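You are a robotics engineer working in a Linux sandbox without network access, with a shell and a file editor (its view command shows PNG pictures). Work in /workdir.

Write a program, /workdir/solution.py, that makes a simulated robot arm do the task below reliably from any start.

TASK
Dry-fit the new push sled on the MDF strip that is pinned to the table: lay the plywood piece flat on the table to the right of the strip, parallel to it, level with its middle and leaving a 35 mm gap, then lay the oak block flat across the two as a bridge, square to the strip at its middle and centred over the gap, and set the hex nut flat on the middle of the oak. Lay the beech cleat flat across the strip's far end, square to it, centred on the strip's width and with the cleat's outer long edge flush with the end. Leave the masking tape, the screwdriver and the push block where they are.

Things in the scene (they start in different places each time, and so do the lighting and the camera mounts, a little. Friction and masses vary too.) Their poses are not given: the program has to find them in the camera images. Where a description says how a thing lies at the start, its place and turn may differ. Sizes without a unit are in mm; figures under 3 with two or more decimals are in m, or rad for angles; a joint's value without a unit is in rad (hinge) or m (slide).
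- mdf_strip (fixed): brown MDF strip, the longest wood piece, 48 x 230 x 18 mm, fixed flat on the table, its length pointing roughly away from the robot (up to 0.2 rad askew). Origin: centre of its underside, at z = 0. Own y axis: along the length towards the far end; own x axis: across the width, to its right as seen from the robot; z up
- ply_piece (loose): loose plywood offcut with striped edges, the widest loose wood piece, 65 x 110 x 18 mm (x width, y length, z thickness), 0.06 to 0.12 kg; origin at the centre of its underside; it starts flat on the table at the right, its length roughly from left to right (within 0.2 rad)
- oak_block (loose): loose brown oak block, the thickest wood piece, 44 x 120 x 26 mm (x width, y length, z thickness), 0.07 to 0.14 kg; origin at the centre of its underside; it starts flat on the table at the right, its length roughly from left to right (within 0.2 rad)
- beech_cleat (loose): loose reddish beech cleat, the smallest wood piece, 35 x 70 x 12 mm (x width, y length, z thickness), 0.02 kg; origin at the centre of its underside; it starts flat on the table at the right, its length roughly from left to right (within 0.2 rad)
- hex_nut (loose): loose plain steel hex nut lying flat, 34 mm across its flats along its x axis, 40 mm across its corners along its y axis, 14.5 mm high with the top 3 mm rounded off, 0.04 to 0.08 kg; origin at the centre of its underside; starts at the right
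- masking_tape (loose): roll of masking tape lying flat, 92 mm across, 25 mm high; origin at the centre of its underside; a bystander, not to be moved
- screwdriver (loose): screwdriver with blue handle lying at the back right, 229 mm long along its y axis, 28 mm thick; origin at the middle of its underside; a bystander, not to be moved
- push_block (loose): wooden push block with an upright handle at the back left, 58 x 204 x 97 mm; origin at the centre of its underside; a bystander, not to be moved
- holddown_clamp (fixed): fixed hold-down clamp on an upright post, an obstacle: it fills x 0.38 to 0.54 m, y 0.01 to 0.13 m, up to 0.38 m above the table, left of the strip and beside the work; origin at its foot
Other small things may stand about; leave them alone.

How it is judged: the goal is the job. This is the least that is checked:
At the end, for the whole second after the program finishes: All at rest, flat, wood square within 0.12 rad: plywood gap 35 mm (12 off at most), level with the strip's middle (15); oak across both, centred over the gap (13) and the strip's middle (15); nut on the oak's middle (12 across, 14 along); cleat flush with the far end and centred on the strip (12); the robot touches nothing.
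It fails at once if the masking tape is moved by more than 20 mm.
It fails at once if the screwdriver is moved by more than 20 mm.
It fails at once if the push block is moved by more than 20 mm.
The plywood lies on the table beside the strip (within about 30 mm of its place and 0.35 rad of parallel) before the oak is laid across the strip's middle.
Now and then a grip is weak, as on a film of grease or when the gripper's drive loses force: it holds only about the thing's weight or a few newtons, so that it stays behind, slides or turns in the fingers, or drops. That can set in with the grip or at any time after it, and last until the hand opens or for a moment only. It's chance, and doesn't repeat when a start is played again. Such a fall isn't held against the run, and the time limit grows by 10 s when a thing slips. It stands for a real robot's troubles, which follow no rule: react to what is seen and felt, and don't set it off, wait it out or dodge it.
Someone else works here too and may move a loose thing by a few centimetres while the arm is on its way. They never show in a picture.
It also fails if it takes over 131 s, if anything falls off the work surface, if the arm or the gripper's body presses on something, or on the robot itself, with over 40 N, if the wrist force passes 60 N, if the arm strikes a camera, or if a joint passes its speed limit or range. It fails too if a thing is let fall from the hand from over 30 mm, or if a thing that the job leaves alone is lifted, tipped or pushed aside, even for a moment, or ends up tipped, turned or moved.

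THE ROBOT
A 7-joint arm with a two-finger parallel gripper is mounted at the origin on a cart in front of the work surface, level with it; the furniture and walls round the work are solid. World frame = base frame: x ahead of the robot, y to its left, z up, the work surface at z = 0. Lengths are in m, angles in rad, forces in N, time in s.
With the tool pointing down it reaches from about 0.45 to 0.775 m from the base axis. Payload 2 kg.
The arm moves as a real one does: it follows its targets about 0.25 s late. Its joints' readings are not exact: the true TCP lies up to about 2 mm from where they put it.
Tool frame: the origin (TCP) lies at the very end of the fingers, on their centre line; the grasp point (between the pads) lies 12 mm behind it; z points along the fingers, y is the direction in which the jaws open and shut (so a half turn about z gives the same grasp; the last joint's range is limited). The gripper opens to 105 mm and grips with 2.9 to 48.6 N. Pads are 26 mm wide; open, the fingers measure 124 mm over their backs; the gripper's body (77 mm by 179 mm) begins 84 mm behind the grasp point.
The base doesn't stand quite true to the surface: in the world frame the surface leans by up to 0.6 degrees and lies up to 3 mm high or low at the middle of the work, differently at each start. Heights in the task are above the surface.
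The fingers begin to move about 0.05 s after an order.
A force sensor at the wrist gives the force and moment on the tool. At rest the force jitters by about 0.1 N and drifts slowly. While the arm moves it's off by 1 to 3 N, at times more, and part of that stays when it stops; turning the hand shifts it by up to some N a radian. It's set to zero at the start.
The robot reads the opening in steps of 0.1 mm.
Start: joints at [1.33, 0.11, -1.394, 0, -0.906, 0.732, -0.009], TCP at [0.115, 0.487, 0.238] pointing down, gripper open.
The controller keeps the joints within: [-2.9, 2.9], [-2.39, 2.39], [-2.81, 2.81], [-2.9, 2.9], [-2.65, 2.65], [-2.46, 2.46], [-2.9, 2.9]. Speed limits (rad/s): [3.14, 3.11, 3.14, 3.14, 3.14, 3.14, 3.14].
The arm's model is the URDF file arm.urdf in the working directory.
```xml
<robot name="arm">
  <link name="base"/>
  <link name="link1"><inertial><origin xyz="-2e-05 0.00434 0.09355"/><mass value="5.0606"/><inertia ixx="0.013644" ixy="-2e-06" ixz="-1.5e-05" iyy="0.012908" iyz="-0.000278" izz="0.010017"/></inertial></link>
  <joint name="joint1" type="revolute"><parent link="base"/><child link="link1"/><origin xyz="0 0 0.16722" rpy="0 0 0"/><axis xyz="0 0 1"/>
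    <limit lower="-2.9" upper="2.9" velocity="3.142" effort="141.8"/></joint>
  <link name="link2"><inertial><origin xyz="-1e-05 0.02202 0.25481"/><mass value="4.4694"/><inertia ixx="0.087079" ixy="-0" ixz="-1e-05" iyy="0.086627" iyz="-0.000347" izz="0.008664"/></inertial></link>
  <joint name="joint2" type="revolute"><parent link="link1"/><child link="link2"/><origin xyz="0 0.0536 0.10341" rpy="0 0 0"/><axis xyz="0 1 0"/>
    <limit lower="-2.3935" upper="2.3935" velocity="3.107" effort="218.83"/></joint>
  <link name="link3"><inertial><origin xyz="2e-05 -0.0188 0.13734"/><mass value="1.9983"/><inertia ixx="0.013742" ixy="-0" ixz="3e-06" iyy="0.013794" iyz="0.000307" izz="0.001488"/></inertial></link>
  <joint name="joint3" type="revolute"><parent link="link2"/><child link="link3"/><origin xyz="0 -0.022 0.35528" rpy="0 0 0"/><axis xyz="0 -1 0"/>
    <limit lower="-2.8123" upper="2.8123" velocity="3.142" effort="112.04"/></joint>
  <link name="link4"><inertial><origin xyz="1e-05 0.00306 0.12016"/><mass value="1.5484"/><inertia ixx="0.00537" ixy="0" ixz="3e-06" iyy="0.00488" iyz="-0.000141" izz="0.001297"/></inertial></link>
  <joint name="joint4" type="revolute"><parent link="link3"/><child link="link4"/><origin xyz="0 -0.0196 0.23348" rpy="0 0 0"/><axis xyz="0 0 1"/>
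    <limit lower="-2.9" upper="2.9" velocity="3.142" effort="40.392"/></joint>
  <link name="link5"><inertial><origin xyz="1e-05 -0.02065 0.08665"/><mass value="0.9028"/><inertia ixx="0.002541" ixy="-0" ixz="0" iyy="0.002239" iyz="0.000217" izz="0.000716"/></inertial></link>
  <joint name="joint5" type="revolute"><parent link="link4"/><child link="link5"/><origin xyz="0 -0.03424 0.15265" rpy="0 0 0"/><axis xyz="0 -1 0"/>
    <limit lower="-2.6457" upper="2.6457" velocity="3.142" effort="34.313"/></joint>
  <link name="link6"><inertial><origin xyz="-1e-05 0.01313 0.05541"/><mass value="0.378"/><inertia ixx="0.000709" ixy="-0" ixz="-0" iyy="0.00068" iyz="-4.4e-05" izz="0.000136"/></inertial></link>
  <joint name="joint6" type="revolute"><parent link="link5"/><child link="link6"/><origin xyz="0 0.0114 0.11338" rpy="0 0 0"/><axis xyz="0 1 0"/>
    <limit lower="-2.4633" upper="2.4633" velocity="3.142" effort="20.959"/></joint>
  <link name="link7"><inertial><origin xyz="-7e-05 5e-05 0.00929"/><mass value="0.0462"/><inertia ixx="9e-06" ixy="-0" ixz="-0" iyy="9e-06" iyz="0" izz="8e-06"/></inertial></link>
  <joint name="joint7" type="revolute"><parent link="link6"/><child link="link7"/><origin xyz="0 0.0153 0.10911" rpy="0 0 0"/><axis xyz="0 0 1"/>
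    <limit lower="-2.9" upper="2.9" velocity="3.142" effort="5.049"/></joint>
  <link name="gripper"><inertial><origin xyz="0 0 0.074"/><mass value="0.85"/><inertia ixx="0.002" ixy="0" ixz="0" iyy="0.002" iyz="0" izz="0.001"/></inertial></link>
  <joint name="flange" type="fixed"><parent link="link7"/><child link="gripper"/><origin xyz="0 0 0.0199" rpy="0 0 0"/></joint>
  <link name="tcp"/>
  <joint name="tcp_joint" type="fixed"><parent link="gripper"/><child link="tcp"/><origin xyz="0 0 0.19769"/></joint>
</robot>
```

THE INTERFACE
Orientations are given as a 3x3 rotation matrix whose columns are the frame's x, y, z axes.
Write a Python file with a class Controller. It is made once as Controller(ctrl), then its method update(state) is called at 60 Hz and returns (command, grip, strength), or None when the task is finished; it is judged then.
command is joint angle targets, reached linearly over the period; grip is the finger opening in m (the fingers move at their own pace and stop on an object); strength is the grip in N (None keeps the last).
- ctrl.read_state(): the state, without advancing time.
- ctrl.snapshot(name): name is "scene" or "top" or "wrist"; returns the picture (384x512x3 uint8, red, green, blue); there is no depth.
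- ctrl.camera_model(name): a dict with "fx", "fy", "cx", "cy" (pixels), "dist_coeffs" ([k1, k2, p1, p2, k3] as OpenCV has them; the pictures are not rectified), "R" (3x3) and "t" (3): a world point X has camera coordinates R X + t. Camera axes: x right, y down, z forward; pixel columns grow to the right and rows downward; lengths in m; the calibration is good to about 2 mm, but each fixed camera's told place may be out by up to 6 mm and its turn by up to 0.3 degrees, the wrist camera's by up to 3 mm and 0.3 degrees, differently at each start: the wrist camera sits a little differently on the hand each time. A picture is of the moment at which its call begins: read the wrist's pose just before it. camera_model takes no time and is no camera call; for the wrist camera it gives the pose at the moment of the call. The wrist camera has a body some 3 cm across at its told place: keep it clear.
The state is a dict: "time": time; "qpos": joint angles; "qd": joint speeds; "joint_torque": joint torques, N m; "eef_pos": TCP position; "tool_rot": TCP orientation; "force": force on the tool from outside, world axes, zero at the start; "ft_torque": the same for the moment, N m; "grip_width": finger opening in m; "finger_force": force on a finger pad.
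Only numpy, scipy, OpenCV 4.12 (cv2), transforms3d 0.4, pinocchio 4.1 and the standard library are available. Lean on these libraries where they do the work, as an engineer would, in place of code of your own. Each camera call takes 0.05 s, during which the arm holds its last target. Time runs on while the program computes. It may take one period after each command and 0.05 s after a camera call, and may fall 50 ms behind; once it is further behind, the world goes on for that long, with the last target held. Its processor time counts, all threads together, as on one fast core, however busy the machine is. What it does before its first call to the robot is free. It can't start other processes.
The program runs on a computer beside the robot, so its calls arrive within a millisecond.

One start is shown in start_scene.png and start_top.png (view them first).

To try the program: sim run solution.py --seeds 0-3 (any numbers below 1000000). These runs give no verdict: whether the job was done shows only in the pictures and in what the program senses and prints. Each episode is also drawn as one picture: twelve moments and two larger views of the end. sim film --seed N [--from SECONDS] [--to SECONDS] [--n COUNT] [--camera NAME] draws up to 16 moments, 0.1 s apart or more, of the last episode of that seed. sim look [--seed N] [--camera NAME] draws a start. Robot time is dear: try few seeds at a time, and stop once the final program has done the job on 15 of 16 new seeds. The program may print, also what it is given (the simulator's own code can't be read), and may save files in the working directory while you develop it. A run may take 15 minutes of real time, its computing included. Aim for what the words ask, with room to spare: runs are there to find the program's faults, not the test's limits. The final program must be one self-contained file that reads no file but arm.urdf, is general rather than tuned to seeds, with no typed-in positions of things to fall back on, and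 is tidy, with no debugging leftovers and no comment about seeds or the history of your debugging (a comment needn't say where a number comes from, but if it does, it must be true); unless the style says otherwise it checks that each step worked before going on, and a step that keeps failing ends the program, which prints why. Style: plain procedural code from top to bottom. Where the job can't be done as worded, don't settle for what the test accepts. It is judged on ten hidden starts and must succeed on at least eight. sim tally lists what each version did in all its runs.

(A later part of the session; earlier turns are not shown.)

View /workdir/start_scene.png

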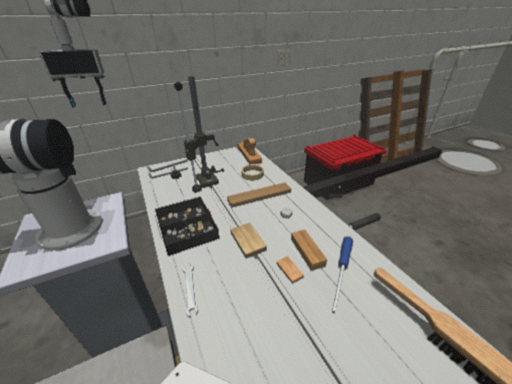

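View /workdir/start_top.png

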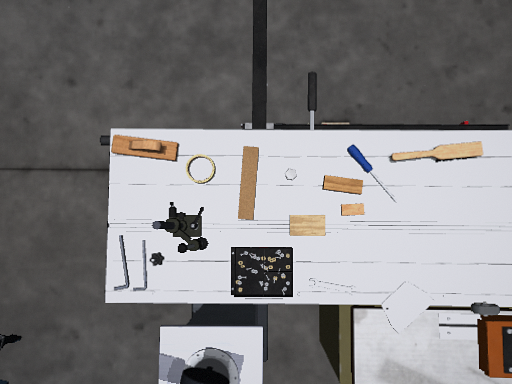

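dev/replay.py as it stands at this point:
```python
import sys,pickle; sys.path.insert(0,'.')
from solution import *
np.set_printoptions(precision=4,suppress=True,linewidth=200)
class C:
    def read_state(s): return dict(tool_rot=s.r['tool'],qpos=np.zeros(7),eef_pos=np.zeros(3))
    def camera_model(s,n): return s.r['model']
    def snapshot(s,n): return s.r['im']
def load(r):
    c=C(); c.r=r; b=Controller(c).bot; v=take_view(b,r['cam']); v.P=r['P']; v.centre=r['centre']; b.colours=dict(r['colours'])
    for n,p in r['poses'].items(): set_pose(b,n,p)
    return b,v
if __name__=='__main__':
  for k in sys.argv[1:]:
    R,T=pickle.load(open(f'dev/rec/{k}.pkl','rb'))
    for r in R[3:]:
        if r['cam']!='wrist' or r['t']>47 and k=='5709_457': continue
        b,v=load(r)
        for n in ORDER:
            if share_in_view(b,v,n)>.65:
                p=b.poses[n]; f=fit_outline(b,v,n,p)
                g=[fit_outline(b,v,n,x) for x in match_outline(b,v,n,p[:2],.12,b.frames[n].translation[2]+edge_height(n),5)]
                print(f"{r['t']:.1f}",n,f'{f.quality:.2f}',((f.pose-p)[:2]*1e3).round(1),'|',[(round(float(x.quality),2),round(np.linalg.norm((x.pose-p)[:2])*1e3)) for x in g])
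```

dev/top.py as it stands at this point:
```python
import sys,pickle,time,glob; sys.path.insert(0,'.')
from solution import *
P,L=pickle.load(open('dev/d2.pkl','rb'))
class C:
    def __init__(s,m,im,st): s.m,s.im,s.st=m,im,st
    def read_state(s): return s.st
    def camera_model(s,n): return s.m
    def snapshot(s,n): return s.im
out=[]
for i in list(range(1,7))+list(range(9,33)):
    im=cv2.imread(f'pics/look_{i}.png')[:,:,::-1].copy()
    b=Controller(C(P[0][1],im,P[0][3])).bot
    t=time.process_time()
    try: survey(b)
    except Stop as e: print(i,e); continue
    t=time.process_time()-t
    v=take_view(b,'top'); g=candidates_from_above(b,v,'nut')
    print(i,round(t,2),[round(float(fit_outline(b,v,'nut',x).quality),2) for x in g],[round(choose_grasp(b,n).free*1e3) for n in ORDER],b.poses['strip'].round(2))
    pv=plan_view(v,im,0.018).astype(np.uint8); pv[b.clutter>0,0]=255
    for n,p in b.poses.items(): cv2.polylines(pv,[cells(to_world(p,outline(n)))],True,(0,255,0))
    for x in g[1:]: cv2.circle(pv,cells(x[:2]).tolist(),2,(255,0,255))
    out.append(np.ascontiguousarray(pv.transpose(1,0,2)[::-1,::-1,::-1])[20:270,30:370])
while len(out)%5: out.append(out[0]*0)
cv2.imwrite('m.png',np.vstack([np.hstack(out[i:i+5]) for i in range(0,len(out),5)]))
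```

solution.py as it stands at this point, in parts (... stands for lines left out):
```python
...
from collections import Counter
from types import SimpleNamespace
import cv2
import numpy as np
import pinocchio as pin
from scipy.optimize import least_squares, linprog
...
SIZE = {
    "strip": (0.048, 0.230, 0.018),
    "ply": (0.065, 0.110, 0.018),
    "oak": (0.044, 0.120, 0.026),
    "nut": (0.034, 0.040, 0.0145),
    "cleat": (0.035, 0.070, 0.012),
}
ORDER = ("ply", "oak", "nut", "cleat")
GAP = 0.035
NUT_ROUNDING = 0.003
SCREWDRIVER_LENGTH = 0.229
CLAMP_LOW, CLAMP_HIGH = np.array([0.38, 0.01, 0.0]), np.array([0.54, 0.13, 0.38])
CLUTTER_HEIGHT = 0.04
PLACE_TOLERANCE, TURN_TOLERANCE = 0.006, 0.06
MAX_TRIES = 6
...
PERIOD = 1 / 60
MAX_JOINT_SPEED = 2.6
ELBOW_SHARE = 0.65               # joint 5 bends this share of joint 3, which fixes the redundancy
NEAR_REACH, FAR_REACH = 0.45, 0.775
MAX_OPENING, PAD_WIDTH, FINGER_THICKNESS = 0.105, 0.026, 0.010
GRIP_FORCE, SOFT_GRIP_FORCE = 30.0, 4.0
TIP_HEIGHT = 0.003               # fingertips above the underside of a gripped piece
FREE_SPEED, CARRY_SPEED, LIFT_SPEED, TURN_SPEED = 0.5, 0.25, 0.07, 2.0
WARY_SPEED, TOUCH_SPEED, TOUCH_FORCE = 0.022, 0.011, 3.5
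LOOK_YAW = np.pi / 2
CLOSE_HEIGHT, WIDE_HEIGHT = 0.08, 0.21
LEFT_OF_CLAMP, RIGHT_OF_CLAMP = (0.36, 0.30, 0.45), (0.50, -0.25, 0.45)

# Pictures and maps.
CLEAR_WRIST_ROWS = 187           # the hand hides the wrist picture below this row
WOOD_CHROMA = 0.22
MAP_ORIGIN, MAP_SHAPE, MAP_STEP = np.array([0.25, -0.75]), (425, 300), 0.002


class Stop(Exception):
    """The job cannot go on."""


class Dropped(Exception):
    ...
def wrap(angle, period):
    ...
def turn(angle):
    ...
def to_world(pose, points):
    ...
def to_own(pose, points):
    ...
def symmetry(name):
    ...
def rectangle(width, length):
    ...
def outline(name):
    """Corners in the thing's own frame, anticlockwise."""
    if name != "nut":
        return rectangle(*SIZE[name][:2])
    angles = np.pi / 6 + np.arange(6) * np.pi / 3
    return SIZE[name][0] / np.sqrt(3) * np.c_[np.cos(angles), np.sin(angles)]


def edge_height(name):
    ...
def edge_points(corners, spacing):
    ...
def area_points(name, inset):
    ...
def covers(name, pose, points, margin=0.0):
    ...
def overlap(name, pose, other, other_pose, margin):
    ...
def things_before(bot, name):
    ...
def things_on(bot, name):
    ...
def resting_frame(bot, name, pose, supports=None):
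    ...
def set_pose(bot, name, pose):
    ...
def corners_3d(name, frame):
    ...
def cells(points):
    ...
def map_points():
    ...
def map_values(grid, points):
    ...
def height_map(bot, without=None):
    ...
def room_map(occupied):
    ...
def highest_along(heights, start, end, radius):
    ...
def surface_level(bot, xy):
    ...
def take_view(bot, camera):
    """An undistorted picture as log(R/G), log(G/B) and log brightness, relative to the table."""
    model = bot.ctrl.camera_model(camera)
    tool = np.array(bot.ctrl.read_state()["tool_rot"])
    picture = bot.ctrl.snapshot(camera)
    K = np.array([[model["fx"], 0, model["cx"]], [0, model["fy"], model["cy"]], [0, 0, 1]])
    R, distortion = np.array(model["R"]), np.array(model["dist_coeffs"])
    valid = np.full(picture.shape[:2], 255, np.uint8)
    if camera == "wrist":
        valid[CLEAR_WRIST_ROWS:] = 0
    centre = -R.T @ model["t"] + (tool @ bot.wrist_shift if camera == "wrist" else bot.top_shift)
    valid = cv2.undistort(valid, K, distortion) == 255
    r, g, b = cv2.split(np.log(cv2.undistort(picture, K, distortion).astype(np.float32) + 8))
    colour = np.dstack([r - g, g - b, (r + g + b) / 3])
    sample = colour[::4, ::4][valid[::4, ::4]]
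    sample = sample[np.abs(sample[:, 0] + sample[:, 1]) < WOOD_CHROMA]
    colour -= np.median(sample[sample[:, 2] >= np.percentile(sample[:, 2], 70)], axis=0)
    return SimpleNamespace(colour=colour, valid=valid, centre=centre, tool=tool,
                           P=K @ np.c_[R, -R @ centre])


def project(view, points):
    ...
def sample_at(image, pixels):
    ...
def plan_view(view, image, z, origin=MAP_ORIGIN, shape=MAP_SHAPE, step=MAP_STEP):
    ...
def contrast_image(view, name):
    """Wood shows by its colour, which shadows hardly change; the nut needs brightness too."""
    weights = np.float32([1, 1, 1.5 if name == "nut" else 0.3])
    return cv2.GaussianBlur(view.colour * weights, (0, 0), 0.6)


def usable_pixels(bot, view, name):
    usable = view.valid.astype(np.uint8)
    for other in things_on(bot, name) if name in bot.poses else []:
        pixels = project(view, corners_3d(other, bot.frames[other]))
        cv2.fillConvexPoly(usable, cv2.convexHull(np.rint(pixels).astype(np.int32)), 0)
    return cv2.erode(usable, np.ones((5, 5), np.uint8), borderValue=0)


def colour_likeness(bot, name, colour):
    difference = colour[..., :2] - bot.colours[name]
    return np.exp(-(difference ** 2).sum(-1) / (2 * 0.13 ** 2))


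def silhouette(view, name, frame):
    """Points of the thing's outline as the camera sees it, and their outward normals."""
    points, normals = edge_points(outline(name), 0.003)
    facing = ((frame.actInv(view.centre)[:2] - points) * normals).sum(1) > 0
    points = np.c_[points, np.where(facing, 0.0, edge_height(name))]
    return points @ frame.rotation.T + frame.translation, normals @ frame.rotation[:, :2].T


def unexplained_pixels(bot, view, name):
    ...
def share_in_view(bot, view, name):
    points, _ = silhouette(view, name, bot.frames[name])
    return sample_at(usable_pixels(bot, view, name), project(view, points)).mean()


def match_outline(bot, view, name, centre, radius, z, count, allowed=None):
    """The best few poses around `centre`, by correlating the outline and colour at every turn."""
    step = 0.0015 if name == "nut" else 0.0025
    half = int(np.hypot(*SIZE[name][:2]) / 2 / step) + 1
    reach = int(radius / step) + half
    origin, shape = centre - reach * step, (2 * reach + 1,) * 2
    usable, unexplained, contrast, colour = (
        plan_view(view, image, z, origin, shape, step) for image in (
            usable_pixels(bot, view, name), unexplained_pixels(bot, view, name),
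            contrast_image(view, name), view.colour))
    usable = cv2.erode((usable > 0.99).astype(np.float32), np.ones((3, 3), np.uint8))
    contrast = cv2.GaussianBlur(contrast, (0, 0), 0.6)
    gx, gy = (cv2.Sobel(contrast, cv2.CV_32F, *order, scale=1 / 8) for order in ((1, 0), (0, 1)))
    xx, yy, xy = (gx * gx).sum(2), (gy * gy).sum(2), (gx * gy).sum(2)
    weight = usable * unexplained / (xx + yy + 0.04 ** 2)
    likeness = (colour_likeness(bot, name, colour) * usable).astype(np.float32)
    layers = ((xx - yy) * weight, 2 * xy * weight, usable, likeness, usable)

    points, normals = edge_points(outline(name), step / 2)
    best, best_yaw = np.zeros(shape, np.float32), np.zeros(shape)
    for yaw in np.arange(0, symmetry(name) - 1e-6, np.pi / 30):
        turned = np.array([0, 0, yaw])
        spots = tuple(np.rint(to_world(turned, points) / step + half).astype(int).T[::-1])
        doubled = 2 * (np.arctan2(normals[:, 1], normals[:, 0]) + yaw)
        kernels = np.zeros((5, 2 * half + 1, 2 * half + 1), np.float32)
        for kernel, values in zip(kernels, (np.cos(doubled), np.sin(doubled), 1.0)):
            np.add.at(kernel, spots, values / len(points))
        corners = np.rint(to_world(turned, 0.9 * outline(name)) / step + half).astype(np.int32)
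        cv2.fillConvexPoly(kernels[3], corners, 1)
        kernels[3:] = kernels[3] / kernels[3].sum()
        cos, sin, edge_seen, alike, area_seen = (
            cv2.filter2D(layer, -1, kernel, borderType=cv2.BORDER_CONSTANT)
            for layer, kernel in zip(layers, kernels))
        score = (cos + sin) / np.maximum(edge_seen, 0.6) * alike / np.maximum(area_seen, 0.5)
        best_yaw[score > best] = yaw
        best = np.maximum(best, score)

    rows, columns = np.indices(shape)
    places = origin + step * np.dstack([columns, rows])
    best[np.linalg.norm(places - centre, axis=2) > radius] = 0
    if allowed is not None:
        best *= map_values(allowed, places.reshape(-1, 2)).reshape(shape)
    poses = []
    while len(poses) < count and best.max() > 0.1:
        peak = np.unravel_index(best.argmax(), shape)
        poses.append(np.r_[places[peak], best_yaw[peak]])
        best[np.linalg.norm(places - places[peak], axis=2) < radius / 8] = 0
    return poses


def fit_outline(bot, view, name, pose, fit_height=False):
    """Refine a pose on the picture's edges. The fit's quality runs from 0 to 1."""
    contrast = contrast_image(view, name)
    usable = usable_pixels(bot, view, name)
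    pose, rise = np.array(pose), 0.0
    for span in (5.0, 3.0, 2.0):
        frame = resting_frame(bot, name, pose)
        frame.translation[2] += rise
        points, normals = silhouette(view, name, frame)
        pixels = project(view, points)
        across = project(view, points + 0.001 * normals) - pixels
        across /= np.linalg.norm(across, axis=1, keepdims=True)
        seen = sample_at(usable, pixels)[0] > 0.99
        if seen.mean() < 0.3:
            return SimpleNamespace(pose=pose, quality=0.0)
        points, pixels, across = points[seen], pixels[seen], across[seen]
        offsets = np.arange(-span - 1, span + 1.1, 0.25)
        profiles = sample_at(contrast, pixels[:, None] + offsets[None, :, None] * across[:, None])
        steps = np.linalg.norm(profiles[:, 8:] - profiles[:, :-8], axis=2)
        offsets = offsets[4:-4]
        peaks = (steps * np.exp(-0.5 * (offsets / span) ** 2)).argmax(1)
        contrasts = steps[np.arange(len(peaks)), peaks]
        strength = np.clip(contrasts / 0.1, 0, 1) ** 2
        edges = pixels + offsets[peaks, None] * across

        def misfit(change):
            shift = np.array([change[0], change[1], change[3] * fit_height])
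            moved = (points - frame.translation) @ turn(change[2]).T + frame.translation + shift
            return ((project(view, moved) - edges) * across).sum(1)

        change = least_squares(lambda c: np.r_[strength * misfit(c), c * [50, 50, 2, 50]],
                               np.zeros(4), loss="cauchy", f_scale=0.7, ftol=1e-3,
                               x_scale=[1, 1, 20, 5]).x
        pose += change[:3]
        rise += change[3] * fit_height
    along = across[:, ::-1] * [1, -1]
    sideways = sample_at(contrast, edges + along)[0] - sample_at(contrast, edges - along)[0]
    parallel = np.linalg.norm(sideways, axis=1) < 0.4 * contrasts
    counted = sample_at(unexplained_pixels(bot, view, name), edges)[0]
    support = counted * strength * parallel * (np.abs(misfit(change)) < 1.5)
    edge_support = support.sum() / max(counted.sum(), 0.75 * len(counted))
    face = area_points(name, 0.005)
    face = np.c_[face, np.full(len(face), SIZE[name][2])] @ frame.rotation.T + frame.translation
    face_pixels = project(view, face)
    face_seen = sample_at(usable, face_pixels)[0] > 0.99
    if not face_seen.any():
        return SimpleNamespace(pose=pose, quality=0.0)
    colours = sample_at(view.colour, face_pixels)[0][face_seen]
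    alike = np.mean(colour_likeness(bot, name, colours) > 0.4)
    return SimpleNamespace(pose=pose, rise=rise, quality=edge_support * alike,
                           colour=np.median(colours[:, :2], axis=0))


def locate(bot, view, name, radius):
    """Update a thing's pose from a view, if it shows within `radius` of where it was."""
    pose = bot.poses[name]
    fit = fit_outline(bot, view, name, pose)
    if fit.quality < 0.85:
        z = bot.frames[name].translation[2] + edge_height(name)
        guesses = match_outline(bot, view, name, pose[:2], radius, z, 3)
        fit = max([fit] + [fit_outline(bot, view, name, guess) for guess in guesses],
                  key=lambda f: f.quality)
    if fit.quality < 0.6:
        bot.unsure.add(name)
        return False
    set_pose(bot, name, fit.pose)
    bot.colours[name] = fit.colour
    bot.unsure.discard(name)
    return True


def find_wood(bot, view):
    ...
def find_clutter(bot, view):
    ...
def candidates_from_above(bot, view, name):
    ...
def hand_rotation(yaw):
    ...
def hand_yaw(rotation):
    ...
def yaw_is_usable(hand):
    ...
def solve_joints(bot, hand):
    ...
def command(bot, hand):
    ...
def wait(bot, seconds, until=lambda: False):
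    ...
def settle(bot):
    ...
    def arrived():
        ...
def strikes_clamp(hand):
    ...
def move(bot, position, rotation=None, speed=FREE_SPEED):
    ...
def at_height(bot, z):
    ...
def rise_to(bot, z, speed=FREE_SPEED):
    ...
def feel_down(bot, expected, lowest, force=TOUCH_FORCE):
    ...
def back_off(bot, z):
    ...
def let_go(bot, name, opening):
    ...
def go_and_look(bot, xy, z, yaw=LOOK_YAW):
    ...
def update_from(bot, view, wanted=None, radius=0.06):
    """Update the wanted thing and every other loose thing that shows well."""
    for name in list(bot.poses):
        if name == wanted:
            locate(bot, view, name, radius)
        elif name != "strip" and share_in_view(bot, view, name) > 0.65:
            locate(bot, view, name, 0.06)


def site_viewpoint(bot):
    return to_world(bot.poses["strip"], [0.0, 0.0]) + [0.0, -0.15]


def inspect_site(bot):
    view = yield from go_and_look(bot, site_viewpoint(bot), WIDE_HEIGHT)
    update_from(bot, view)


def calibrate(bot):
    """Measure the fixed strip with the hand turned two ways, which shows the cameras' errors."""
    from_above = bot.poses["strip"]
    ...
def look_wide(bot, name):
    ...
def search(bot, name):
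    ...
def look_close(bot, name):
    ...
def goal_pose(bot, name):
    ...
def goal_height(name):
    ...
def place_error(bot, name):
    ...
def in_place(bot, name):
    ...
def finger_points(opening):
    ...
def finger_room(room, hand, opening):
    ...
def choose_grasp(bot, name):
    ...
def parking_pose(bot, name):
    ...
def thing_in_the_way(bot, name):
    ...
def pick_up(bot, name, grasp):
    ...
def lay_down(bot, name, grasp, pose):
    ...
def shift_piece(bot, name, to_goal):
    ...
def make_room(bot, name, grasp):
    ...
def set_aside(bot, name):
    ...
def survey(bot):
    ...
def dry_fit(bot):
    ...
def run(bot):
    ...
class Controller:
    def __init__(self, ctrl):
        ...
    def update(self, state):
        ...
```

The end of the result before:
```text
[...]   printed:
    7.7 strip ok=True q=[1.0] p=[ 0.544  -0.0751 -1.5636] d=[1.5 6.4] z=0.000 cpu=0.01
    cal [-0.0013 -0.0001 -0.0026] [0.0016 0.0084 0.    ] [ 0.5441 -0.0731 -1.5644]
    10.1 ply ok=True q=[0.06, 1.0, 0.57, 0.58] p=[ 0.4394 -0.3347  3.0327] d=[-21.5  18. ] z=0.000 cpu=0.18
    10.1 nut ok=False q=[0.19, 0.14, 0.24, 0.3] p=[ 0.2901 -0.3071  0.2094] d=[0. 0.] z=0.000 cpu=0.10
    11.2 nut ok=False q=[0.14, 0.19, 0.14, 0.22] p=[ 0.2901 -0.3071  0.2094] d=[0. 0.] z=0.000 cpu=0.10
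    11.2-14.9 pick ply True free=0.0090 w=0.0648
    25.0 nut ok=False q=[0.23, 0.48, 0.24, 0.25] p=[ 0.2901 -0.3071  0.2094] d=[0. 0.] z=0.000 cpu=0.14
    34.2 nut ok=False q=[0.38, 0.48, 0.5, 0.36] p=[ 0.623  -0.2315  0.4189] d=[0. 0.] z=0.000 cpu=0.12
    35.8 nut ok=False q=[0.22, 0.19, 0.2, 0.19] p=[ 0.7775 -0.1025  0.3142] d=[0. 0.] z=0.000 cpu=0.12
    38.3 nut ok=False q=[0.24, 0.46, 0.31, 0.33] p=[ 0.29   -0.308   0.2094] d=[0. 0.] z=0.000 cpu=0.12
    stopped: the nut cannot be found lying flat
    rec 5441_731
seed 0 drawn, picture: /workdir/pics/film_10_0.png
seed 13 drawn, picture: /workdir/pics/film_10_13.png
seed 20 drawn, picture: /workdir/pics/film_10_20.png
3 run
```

```bash
cd /workdir; cat > dev/nuts.py <<'E'
import sys,glob; sys.path.insert(0,'dev')
from replay import *
out=[]
for f in sorted(glob.glob('dev/rec/*.pkl')):
    R,T=pickle.load(open(f,'rb'))
    for r in R[3:]:
        for n,ok,q,c in r['res']:
            if n!='nut' or c[0,0]<.35 or c[0,0]>.75: continue
            b,v=load(r); m=r['model']; K=np.array([[m['fx'],0,m['cx']],[0,m['fy'],m['cy']],[0,0,1]])
            im=cv2.undistort(r['im'],K,m['dist_coeffs']); p=project(v,c); mid=p.mean(0)
            s=4; A=np.array([[s,0,160-s*mid[0]],[0,s,160-s*mid[1]]]); o=cv2.warpAffine(im,A,(320,320),flags=cv2.INTER_CUBIC)[:,:,::-1].copy()
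            for x in p[:6]: cv2.circle(o,np.rint(A@[*x,1]).astype(int).tolist(),2,(0,255,0) if ok else (0,0,255),-1)
            cv2.putText(o,f"{f[8:-4]} {r['t']:.1f} {q}",(3,15),0,.5,(255,255,0)); out.append(o)
while len(out)%6: out.append(out[0]*0)
cv2.imwrite('m.png',np.vstack([np.hstack(out[i:i+6]) for i in range(0,len(out),6)]))
E
python3 dev/nuts.py
```

View /workdir/m.png

View /workdir/pics/film_10_0.png

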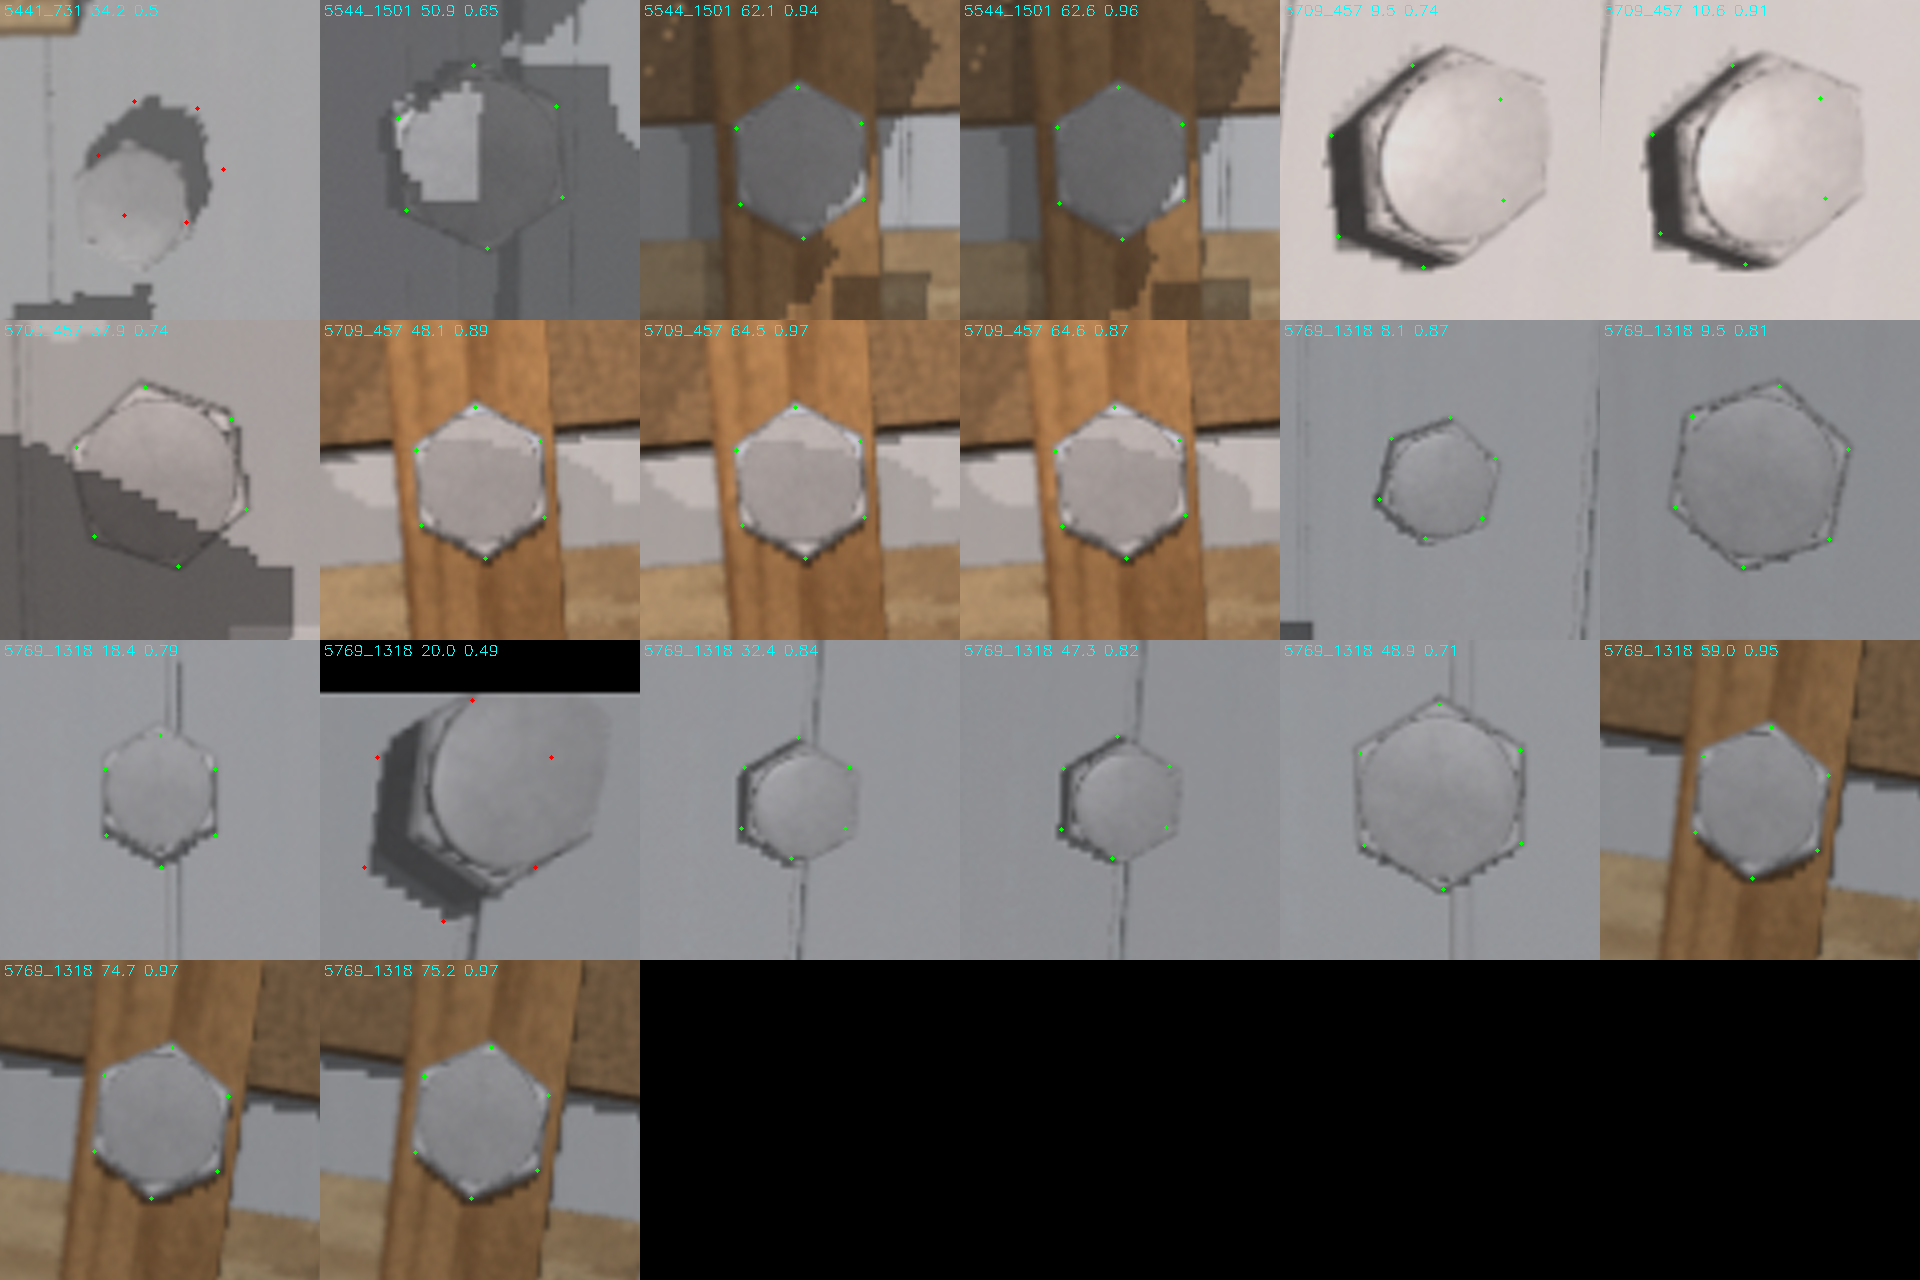

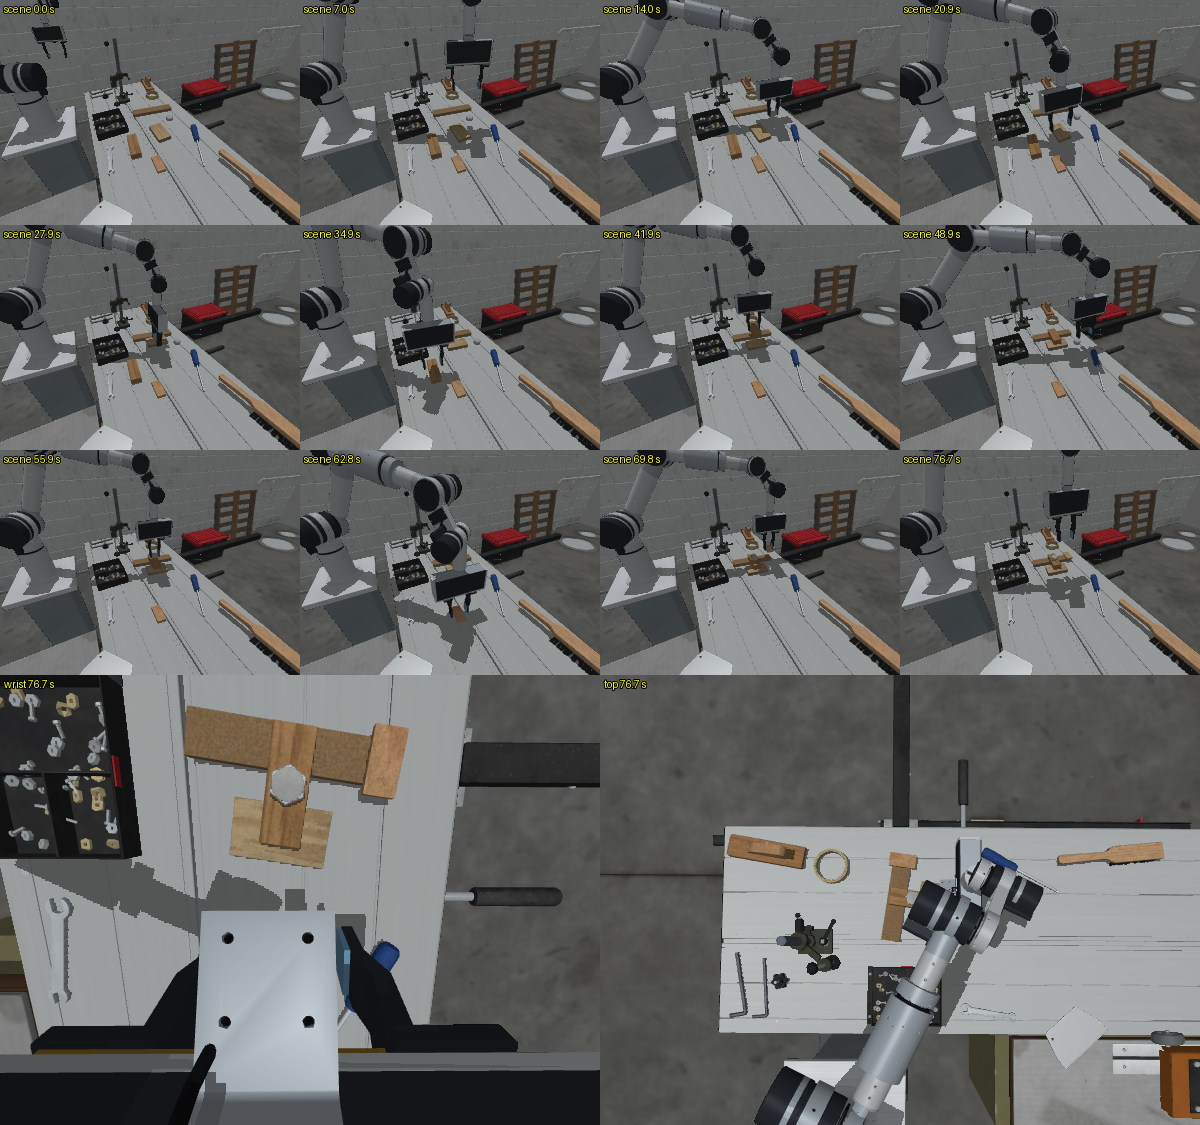

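```bash
cd /workdir; cat > dev/nuts2.py <<'E'
import sys,glob; sys.path.insert(0,'dev')
from replay import *
out=[]
for k,ts in (('5441_731',(0,5.9,34.2)),('5544_1501',(0,50.9)),('5709_457',(0,5.8,37.9)),('5769_1318',(0,18.4))):
    R,T=pickle.load(open(f'dev/rec/{k}.pkl','rb'))
    for t in ts:
        r=min(R,key=lambda r:abs(r['t']-t)); b,v=load(r)
        c=cv2.GaussianBlur(v.colour,(0,0),1.0); sl=np.s_[0:190,100:440] if t else np.s_[120:310,172:512]
        row=[r['im'][sl][:,:,::-1]]+[cv2.cvtColor(np.clip(128+g*x[sl],0,255).astype(np.uint8),cv2.COLOR_GRAY2BGR) for x,g in((c[...,0],2500),(c[...,1],2500),(v.colour[...,2],400))]
        out.append(np.hstack(row))
cv2.imwrite('m.png',np.vstack(out))
E
python3 dev/nuts2.py
```

View /workdir/m.png

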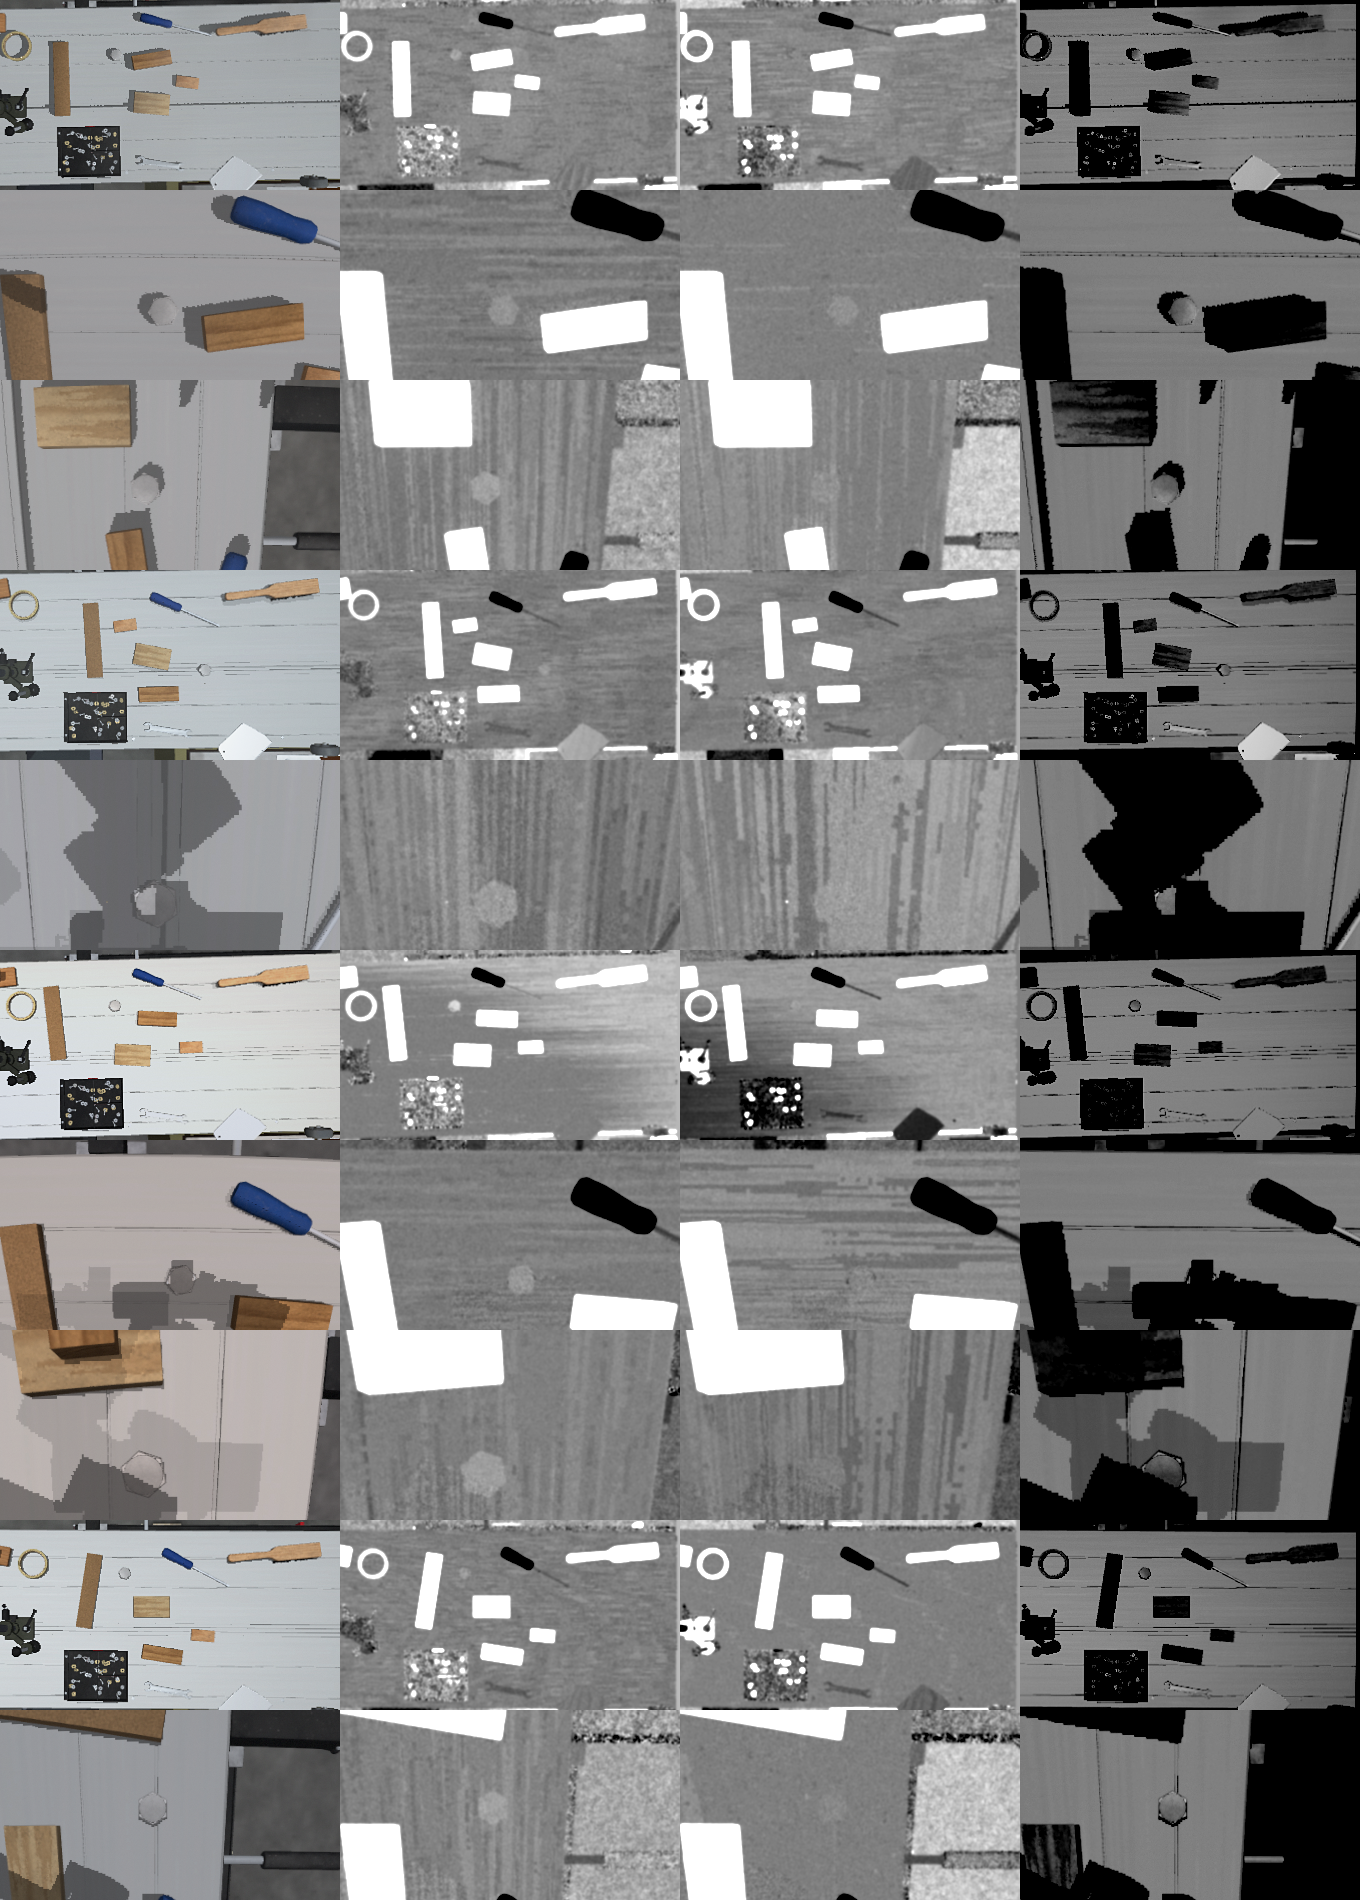

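```bash
cd /workdir; python3 - <<'E'
s=open('solution.py').read()
def rep(a,b):
    global s
    assert s.count(a)==1,a
    s=s.replace(a,b)
a=s.index("def colour_likeness"); b=s.index("def silhouette")
s=s[:a]+'''def likeness_image(bot, view, name):
    """How well each pixel has the thing's colour, from 0 to 1."""
    distance = np.linalg.norm(view.colour[..., :2] - np.float32(bot.colours[name]), axis=2)
    if name != "nut":
        return np.clip((0.22 - distance) / 0.1, 0, 1)
    # The nut is grey like the table, but in light and shadow alike a trace redder.
    grey = ((distance < 0.07) & view.valid).astype(np.float32)
    clean = cv2.erode(grey, np.ones((3, 3), np.uint8))
    size = SIZE["nut"][0] * view.focal / view.centre[2]
    near, around = (cv2.GaussianBlur(view.colour[..., 0] * clean, (0, 0), sigma)
                    / (cv2.GaussianBlur(clean, (0, 0), sigma) + floor)
                    for sigma, floor in ((size / 10, 0.01), (size, 0.1)))
    return grey * np.clip(0.35 + (near - around) / NUT_TINT, 0, 1)


'''+s[b:]
rep("WOOD_CHROMA = 0.22\n","WOOD_CHROMA, NUT_TINT = 0.22, 0.011\n")
rep("""centre=centre, tool=tool,
                           P=K @ np.c_[R, -R @ centre])""","""centre=centre, tool=tool,
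                           focal=model["fx"], P=K @ np.c_[R, -R @ centre], likeness={})""")
rep("    usable, unexplained, contrast, colour = (","    usable, unexplained, contrast, likeness = (")
rep("contrast_image(view, name), view.colour))","contrast_image(view, name), likeness_image(bot, view, name)))")
rep("""    likeness = (colour_likeness(bot, name, colour) * usable).astype(np.float32)
""","")
rep("usable, likeness, usable)","usable, likeness * usable, usable)")
rep("alike = np.mean(colour_likeness(bot, name, colours) > 0.4)","alike = sample_at(likeness_image(bot, view, name), face_pixels)[0][face_seen].mean()")
rep(", likeness={})",")")
rep("1.5 if name == \"nut\"","2.5 if name == \"nut\"")
rep("    if fit.quality < 0.6:\n        bot.unsure","    if fit.quality < (0.35 if name == \"nut\" else 0.6):\n        bot.unsure")
rep("    bot.colours[name] = fit.colour\n","    if name != \"nut\":\n        bot.colours[name] = fit.colour\n")
rep("""    return sample_at(usable_pixels(bot, view, name), project(view, points)).mean()""","""    return sample_at(view.valid, project(view, points)).mean()""")
rep("share_in_view(bot, view, name) > 0.65","share_in_view(bot, view, name) > 0.8")
rep("CLOSE_HEIGHT, WIDE_HEIGHT = 0.08, 0.21","CLOSE_HEIGHT, WIDE_HEIGHT = 0.08, 0.22")
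rep('to_world(bot.poses["strip"], [0.0, 0.0]) + [0.0, -0.15]','bot.poses["strip"][:2] - [0.0, 0.138]')
rep("""def inspect_site(bot):
""","""def inspect_site(bot):
    bot.unsure.update(name for name in ORDER if in_place(bot, name))
""")
open('solution.py','w').write(s)
E
cat > dev/nuteval.py <<'E'
import sys,glob,time; sys.path.insert(0,'dev')
from replay import *
for f in sorted(glob.glob('dev/rec/*.pkl')):
    if len(sys.argv)>1 and f[8:-4] not in sys.argv[1:]: continue
    R,T=pickle.load(open(f,'rb')); print(f)
    for r in R:
        b,v=load(r)
        if r['cam']=='top':
            if r['t']>0: continue
            survey(b); print(' top',[(g[:2].round(3).tolist(),round(float(fit_outline(b,v,'nut',g).quality),2)) for g in candidates_from_above(b,v,'nut')]); continue
        b.colours['nut']=np.zeros(2)
        if f.endswith('5441_731.pkl'): set_pose(b,'nut',np.array([.61,-.245,0]))
        if share_in_view(b,v,'nut')>.8:
            t=time.process_time();n='nut';p=b.poses[n]; f0=fit_outline(b,v,n,p)
            g=[fit_outline(b,v,n,x) for x in match_outline(b,v,n,p[:2],.12,b.frames[n].translation[2]+edge_height(n),5)]
            print(f" {r['t']:.1f} z{b.frames[n].translation[2]:.2f} h{v.centre[2]:.2f}",f'{f0.quality:.2f}','|',[(round(float(x.quality),2),round(np.linalg.norm((x.pose-p)[:2])*1e3)) for x in g],round(time.process_time()-t,2))
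E
python3 dev/nuteval.py; python3 dev/top.py
```

```text
dev/rec/5441_731.pkl
 top [([0.616, -0.256], 0.42), ([0.779, -0.049], 0.26), ([0.437, -0.025], 0.08)]
 5.9 z0.00 h0.39 0.69 | [(0.71, 3), (0.35, 14), (0.17, 12), (0.12, 119)] 0.27
 34.2 z0.00 h0.39 0.63 | [(0.61, 5), (0.29, 17), (0.22, 11), (0.06, 89), (0.18, 122)] 0.31
dev/rec/5544_1501.pkl
 top [([0.457, -0.49], 0.53), ([0.277, -0.602], 0.33), ([0.783, -0.08], 0.2)]
 50.9 z0.00 h0.26 0.74 | [(0.67, 5), (0.19, 13), (0.25, 36), (0.19, 67), (0.13, 62)] 0.39
 62.1 z0.04 h0.39 0.93 | [(0.94, 2), (0.12, 123), (0.11, 114), (0.09, 99), (0.0, 100)] 0.32
 62.6 z0.04 h0.39 0.94 | [(0.97, 0), (0.1, 112), (0.11, 101), (0.08, 112), (0.01, 89)] 0.32
dev/rec/5709_457.pkl
 top [([0.62, -0.237], 0.69), ([0.748, -0.291], 0.05), ([0.748, -0.106], 0.15)]
 5.8 z0.00 h0.39 0.34 | [(0.71, 6), (0.12, 17), (0.09, 105), (0.16, 7), (0.11, 37)] 0.31
 9.5 z0.00 h0.26 0.39 | [(0.78, 2), (0.15, 13)] 0.24
 10.6 z0.00 h0.26 0.67 | [(0.73, 1), (0.06, 13)] 0.24
 37.9 z0.00 h0.26 0.74 | [(0.74, 4), (0.19, 79), (0.11, 14), (0.12, 78), (0.08, 34)] 0.37
 48.1 z0.04 h0.39 0.88 | [(0.86, 2), (0.06, 117), (0.16, 103), (0.03, 109), (0.11, 89)] 0.31
 64.5 z0.04 h0.39 0.89 | [(0.89, 0), (0.06, 110), (0.06, 103), (0.11, 111), (0.12, 90)] 0.3
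 64.6 z0.04 h0.39 0.86 | [(0.86, 0), (0.06, 115), (0.14, 105), (0.08, 101), (0.1, 110)] 0.3
dev/rec/5769_1318.pkl
 top [([0.635, -0.238], 0.74), ([0.604, -0.507], 0.12), ([0.643, -0.414], 0.08)]
 5.7 z0.00 h0.39 0.70 | [(0.67, 9), (0.1, 61), (0.1, 110), (0.14, 123)] 0.28
 7.5 z0.00 h0.39 0.86 | [(0.79, 9)] 0.17
 8.1 z0.00 h0.39 0.93 | [(0.71, 7)] 0.17
 9.5 z0.00 h0.26 0.79 | [(0.86, 2), (0.16, 37), (0.03, 61)] 0.29
 18.4 z0.00 h0.39 0.74 | [(0.74, 2), (0.22, 123), (0.22, 120), (0.05, 115), (0.1, 118)] 0.31
 20.0 z0.00 h0.26 0.46 | [(0.46, 1), (0.15, 8)] 0.25
 32.4 z0.00 h0.39 0.86 | [(0.86, 2), (0.21, 112), (0.22, 124), (0.21, 110), (0.16, 109)] 0.31
 47.3 z0.00 h0.39 0.79 | [(0.83, 0), (0.21, 112), (0.18, 122), (0.19, 109), (0.09, 104)] 0.32
 48.9 z0.00 h0.26 0.71 | [(0.67, 1), (0.24, 110), (0.19, 115), (0.21, 108), (0.12, 88)] 0.38
 59.0 z0.04 h0.39 0.93 | [(0.94, 2), (0.02, 111), (0.1, 130)] 0.24
 74.7 z0.04 h0.39 1.00 | [(0.97, 0), (0.01, 112), (0.17, 133)] 0.24
 75.2 z0.04 h0.39 0.96 | [(0.96, 0), (0.02, 115), (0.1, 130)] 0.24
1 1.29 [0.76, 0.22, 0.03] [9, 9, 9, 9] [ 0.64 -0.09 -1.45]
2 1.27 [0.4, 0.24, 0.02] [9, 9, 9, 9] [ 0.61 -0.11 -1.45]
3 1.3 [0.64, 0.2, 0.16] [9, 9, 9, 9] [ 0.61 -0.09 -1.49]
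4 1.58 [0.71, 0.36, 0.17] [9, 9, 9, 9] [ 0.58 -0.01 -1.51]
5 1.29 [0.66, 0.09, 0.13] [9, 9, 9, 9] [ 0.55 -0.1  -1.65]
6 1.29 [0.74, 0.38, 0.29] [9, 9, 9, 9] [ 0.56 -0.09 -1.66]
9 1.3 [0.74, 0.29, 0.16] [9, 9, 9, 9] [ 0.61 -0.09 -1.66]
10 1.39 [0.69, 0.05, 0.15] [9, 9, 9, 9] [ 0.57 -0.05 -1.49]
11 1.35 [0.59, 0.21, 0.29] [9, 9, 9, 9] [ 0.59 -0.06 -1.65]
12 1.3 [0.64, 0.16, 0.15] [9, 9, 9, 9] [ 0.58 -0.09 -1.47]
13 1.29 [0.73, 0.3, 0.11] [9, 9, 9, 9] [ 0.59 -0.09 -1.75]
14 1.38 [0.59, 0.26, 0.44] [9, 9, 9, 9] [ 0.58 -0.05 -1.72]
15 1.33 [0.39, 0.33, 0.13] [9, 9, 9, 9] [ 0.58 -0.17 -1.53]
16 1.41 [0.69, 0.39, 0.23] [9, 9, 9, 9] [ 0.55 -0.1  -1.47]
17 1.39 [0.78, 0.4, 0.21] [9, 9, 9, 9] [ 0.55 -0.08 -1.6 ]
18 1.22 [0.57, 0.11, 0.2] [9, 9, 9, 9] [ 0.63 -0.14 -1.64]
19 1.32 [0.71, 0.17, 0.08] [9, 9, 9, 9] [ 0.6  -0.09 -1.62]
20 1.35 [0.61, 0.34, 0.12] [9, 9, 9, 9] [ 0.61 -0.1  -1.71]
21 1.31 [0.4, 0.27, 0.17] [9, 9, 9, 9] [ 0.56 -0.11 -1.71]
22 1.32 [0.56, 0.09, 0.1] [9, 9, 9, 9] [ 0.55 -0.07 -1.56]
23 1.21 [0.54, 0.29, 0.11] [9, 9, 9, 9] [ 0.57 -0.09 -1.75]
24 1.26 [0.76, 0.33, 0.13] [9, 9, 9, 9] [ 0.57 -0.08 -1.57]
25 1.25 [0.69, 0.16, 0.12] [9, 9, 9, 9] [ 0.57 -0.1  -1.74]
26 1.26 [0.02, 0.16, 0.06] [9, 9, 2, 9] [ 0.6  -0.11 -1.6 ]
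27 1.25 [0.47, 0.14, 0.13] [9, 9, 9, 9] [ 0.61 -0.09 -1.65]
28 1.34 [0.66, 0.22, 0.32] [9, 9, 9, 9] [ 0.6  -0.09 -1.66]
29 1.3 [0.69, 0.08, 0.15] [9, 9, 9, 9] [ 0.62 -0.12 -1.67]
30 1.7 [0.4, 0.18, 0.16] [9, 9, 9, 9] [ 0.63 -0.02 -1.72]
31 1.31 [0.57, 0.24, 0.14] [9, 9, 9, 9] [ 0.59 -0.04 -1.67]
32 1.34 [0.65, 0.13, 0.16] [9, 9, 9, 9] [ 0.62 -0.09 -1.52]
```

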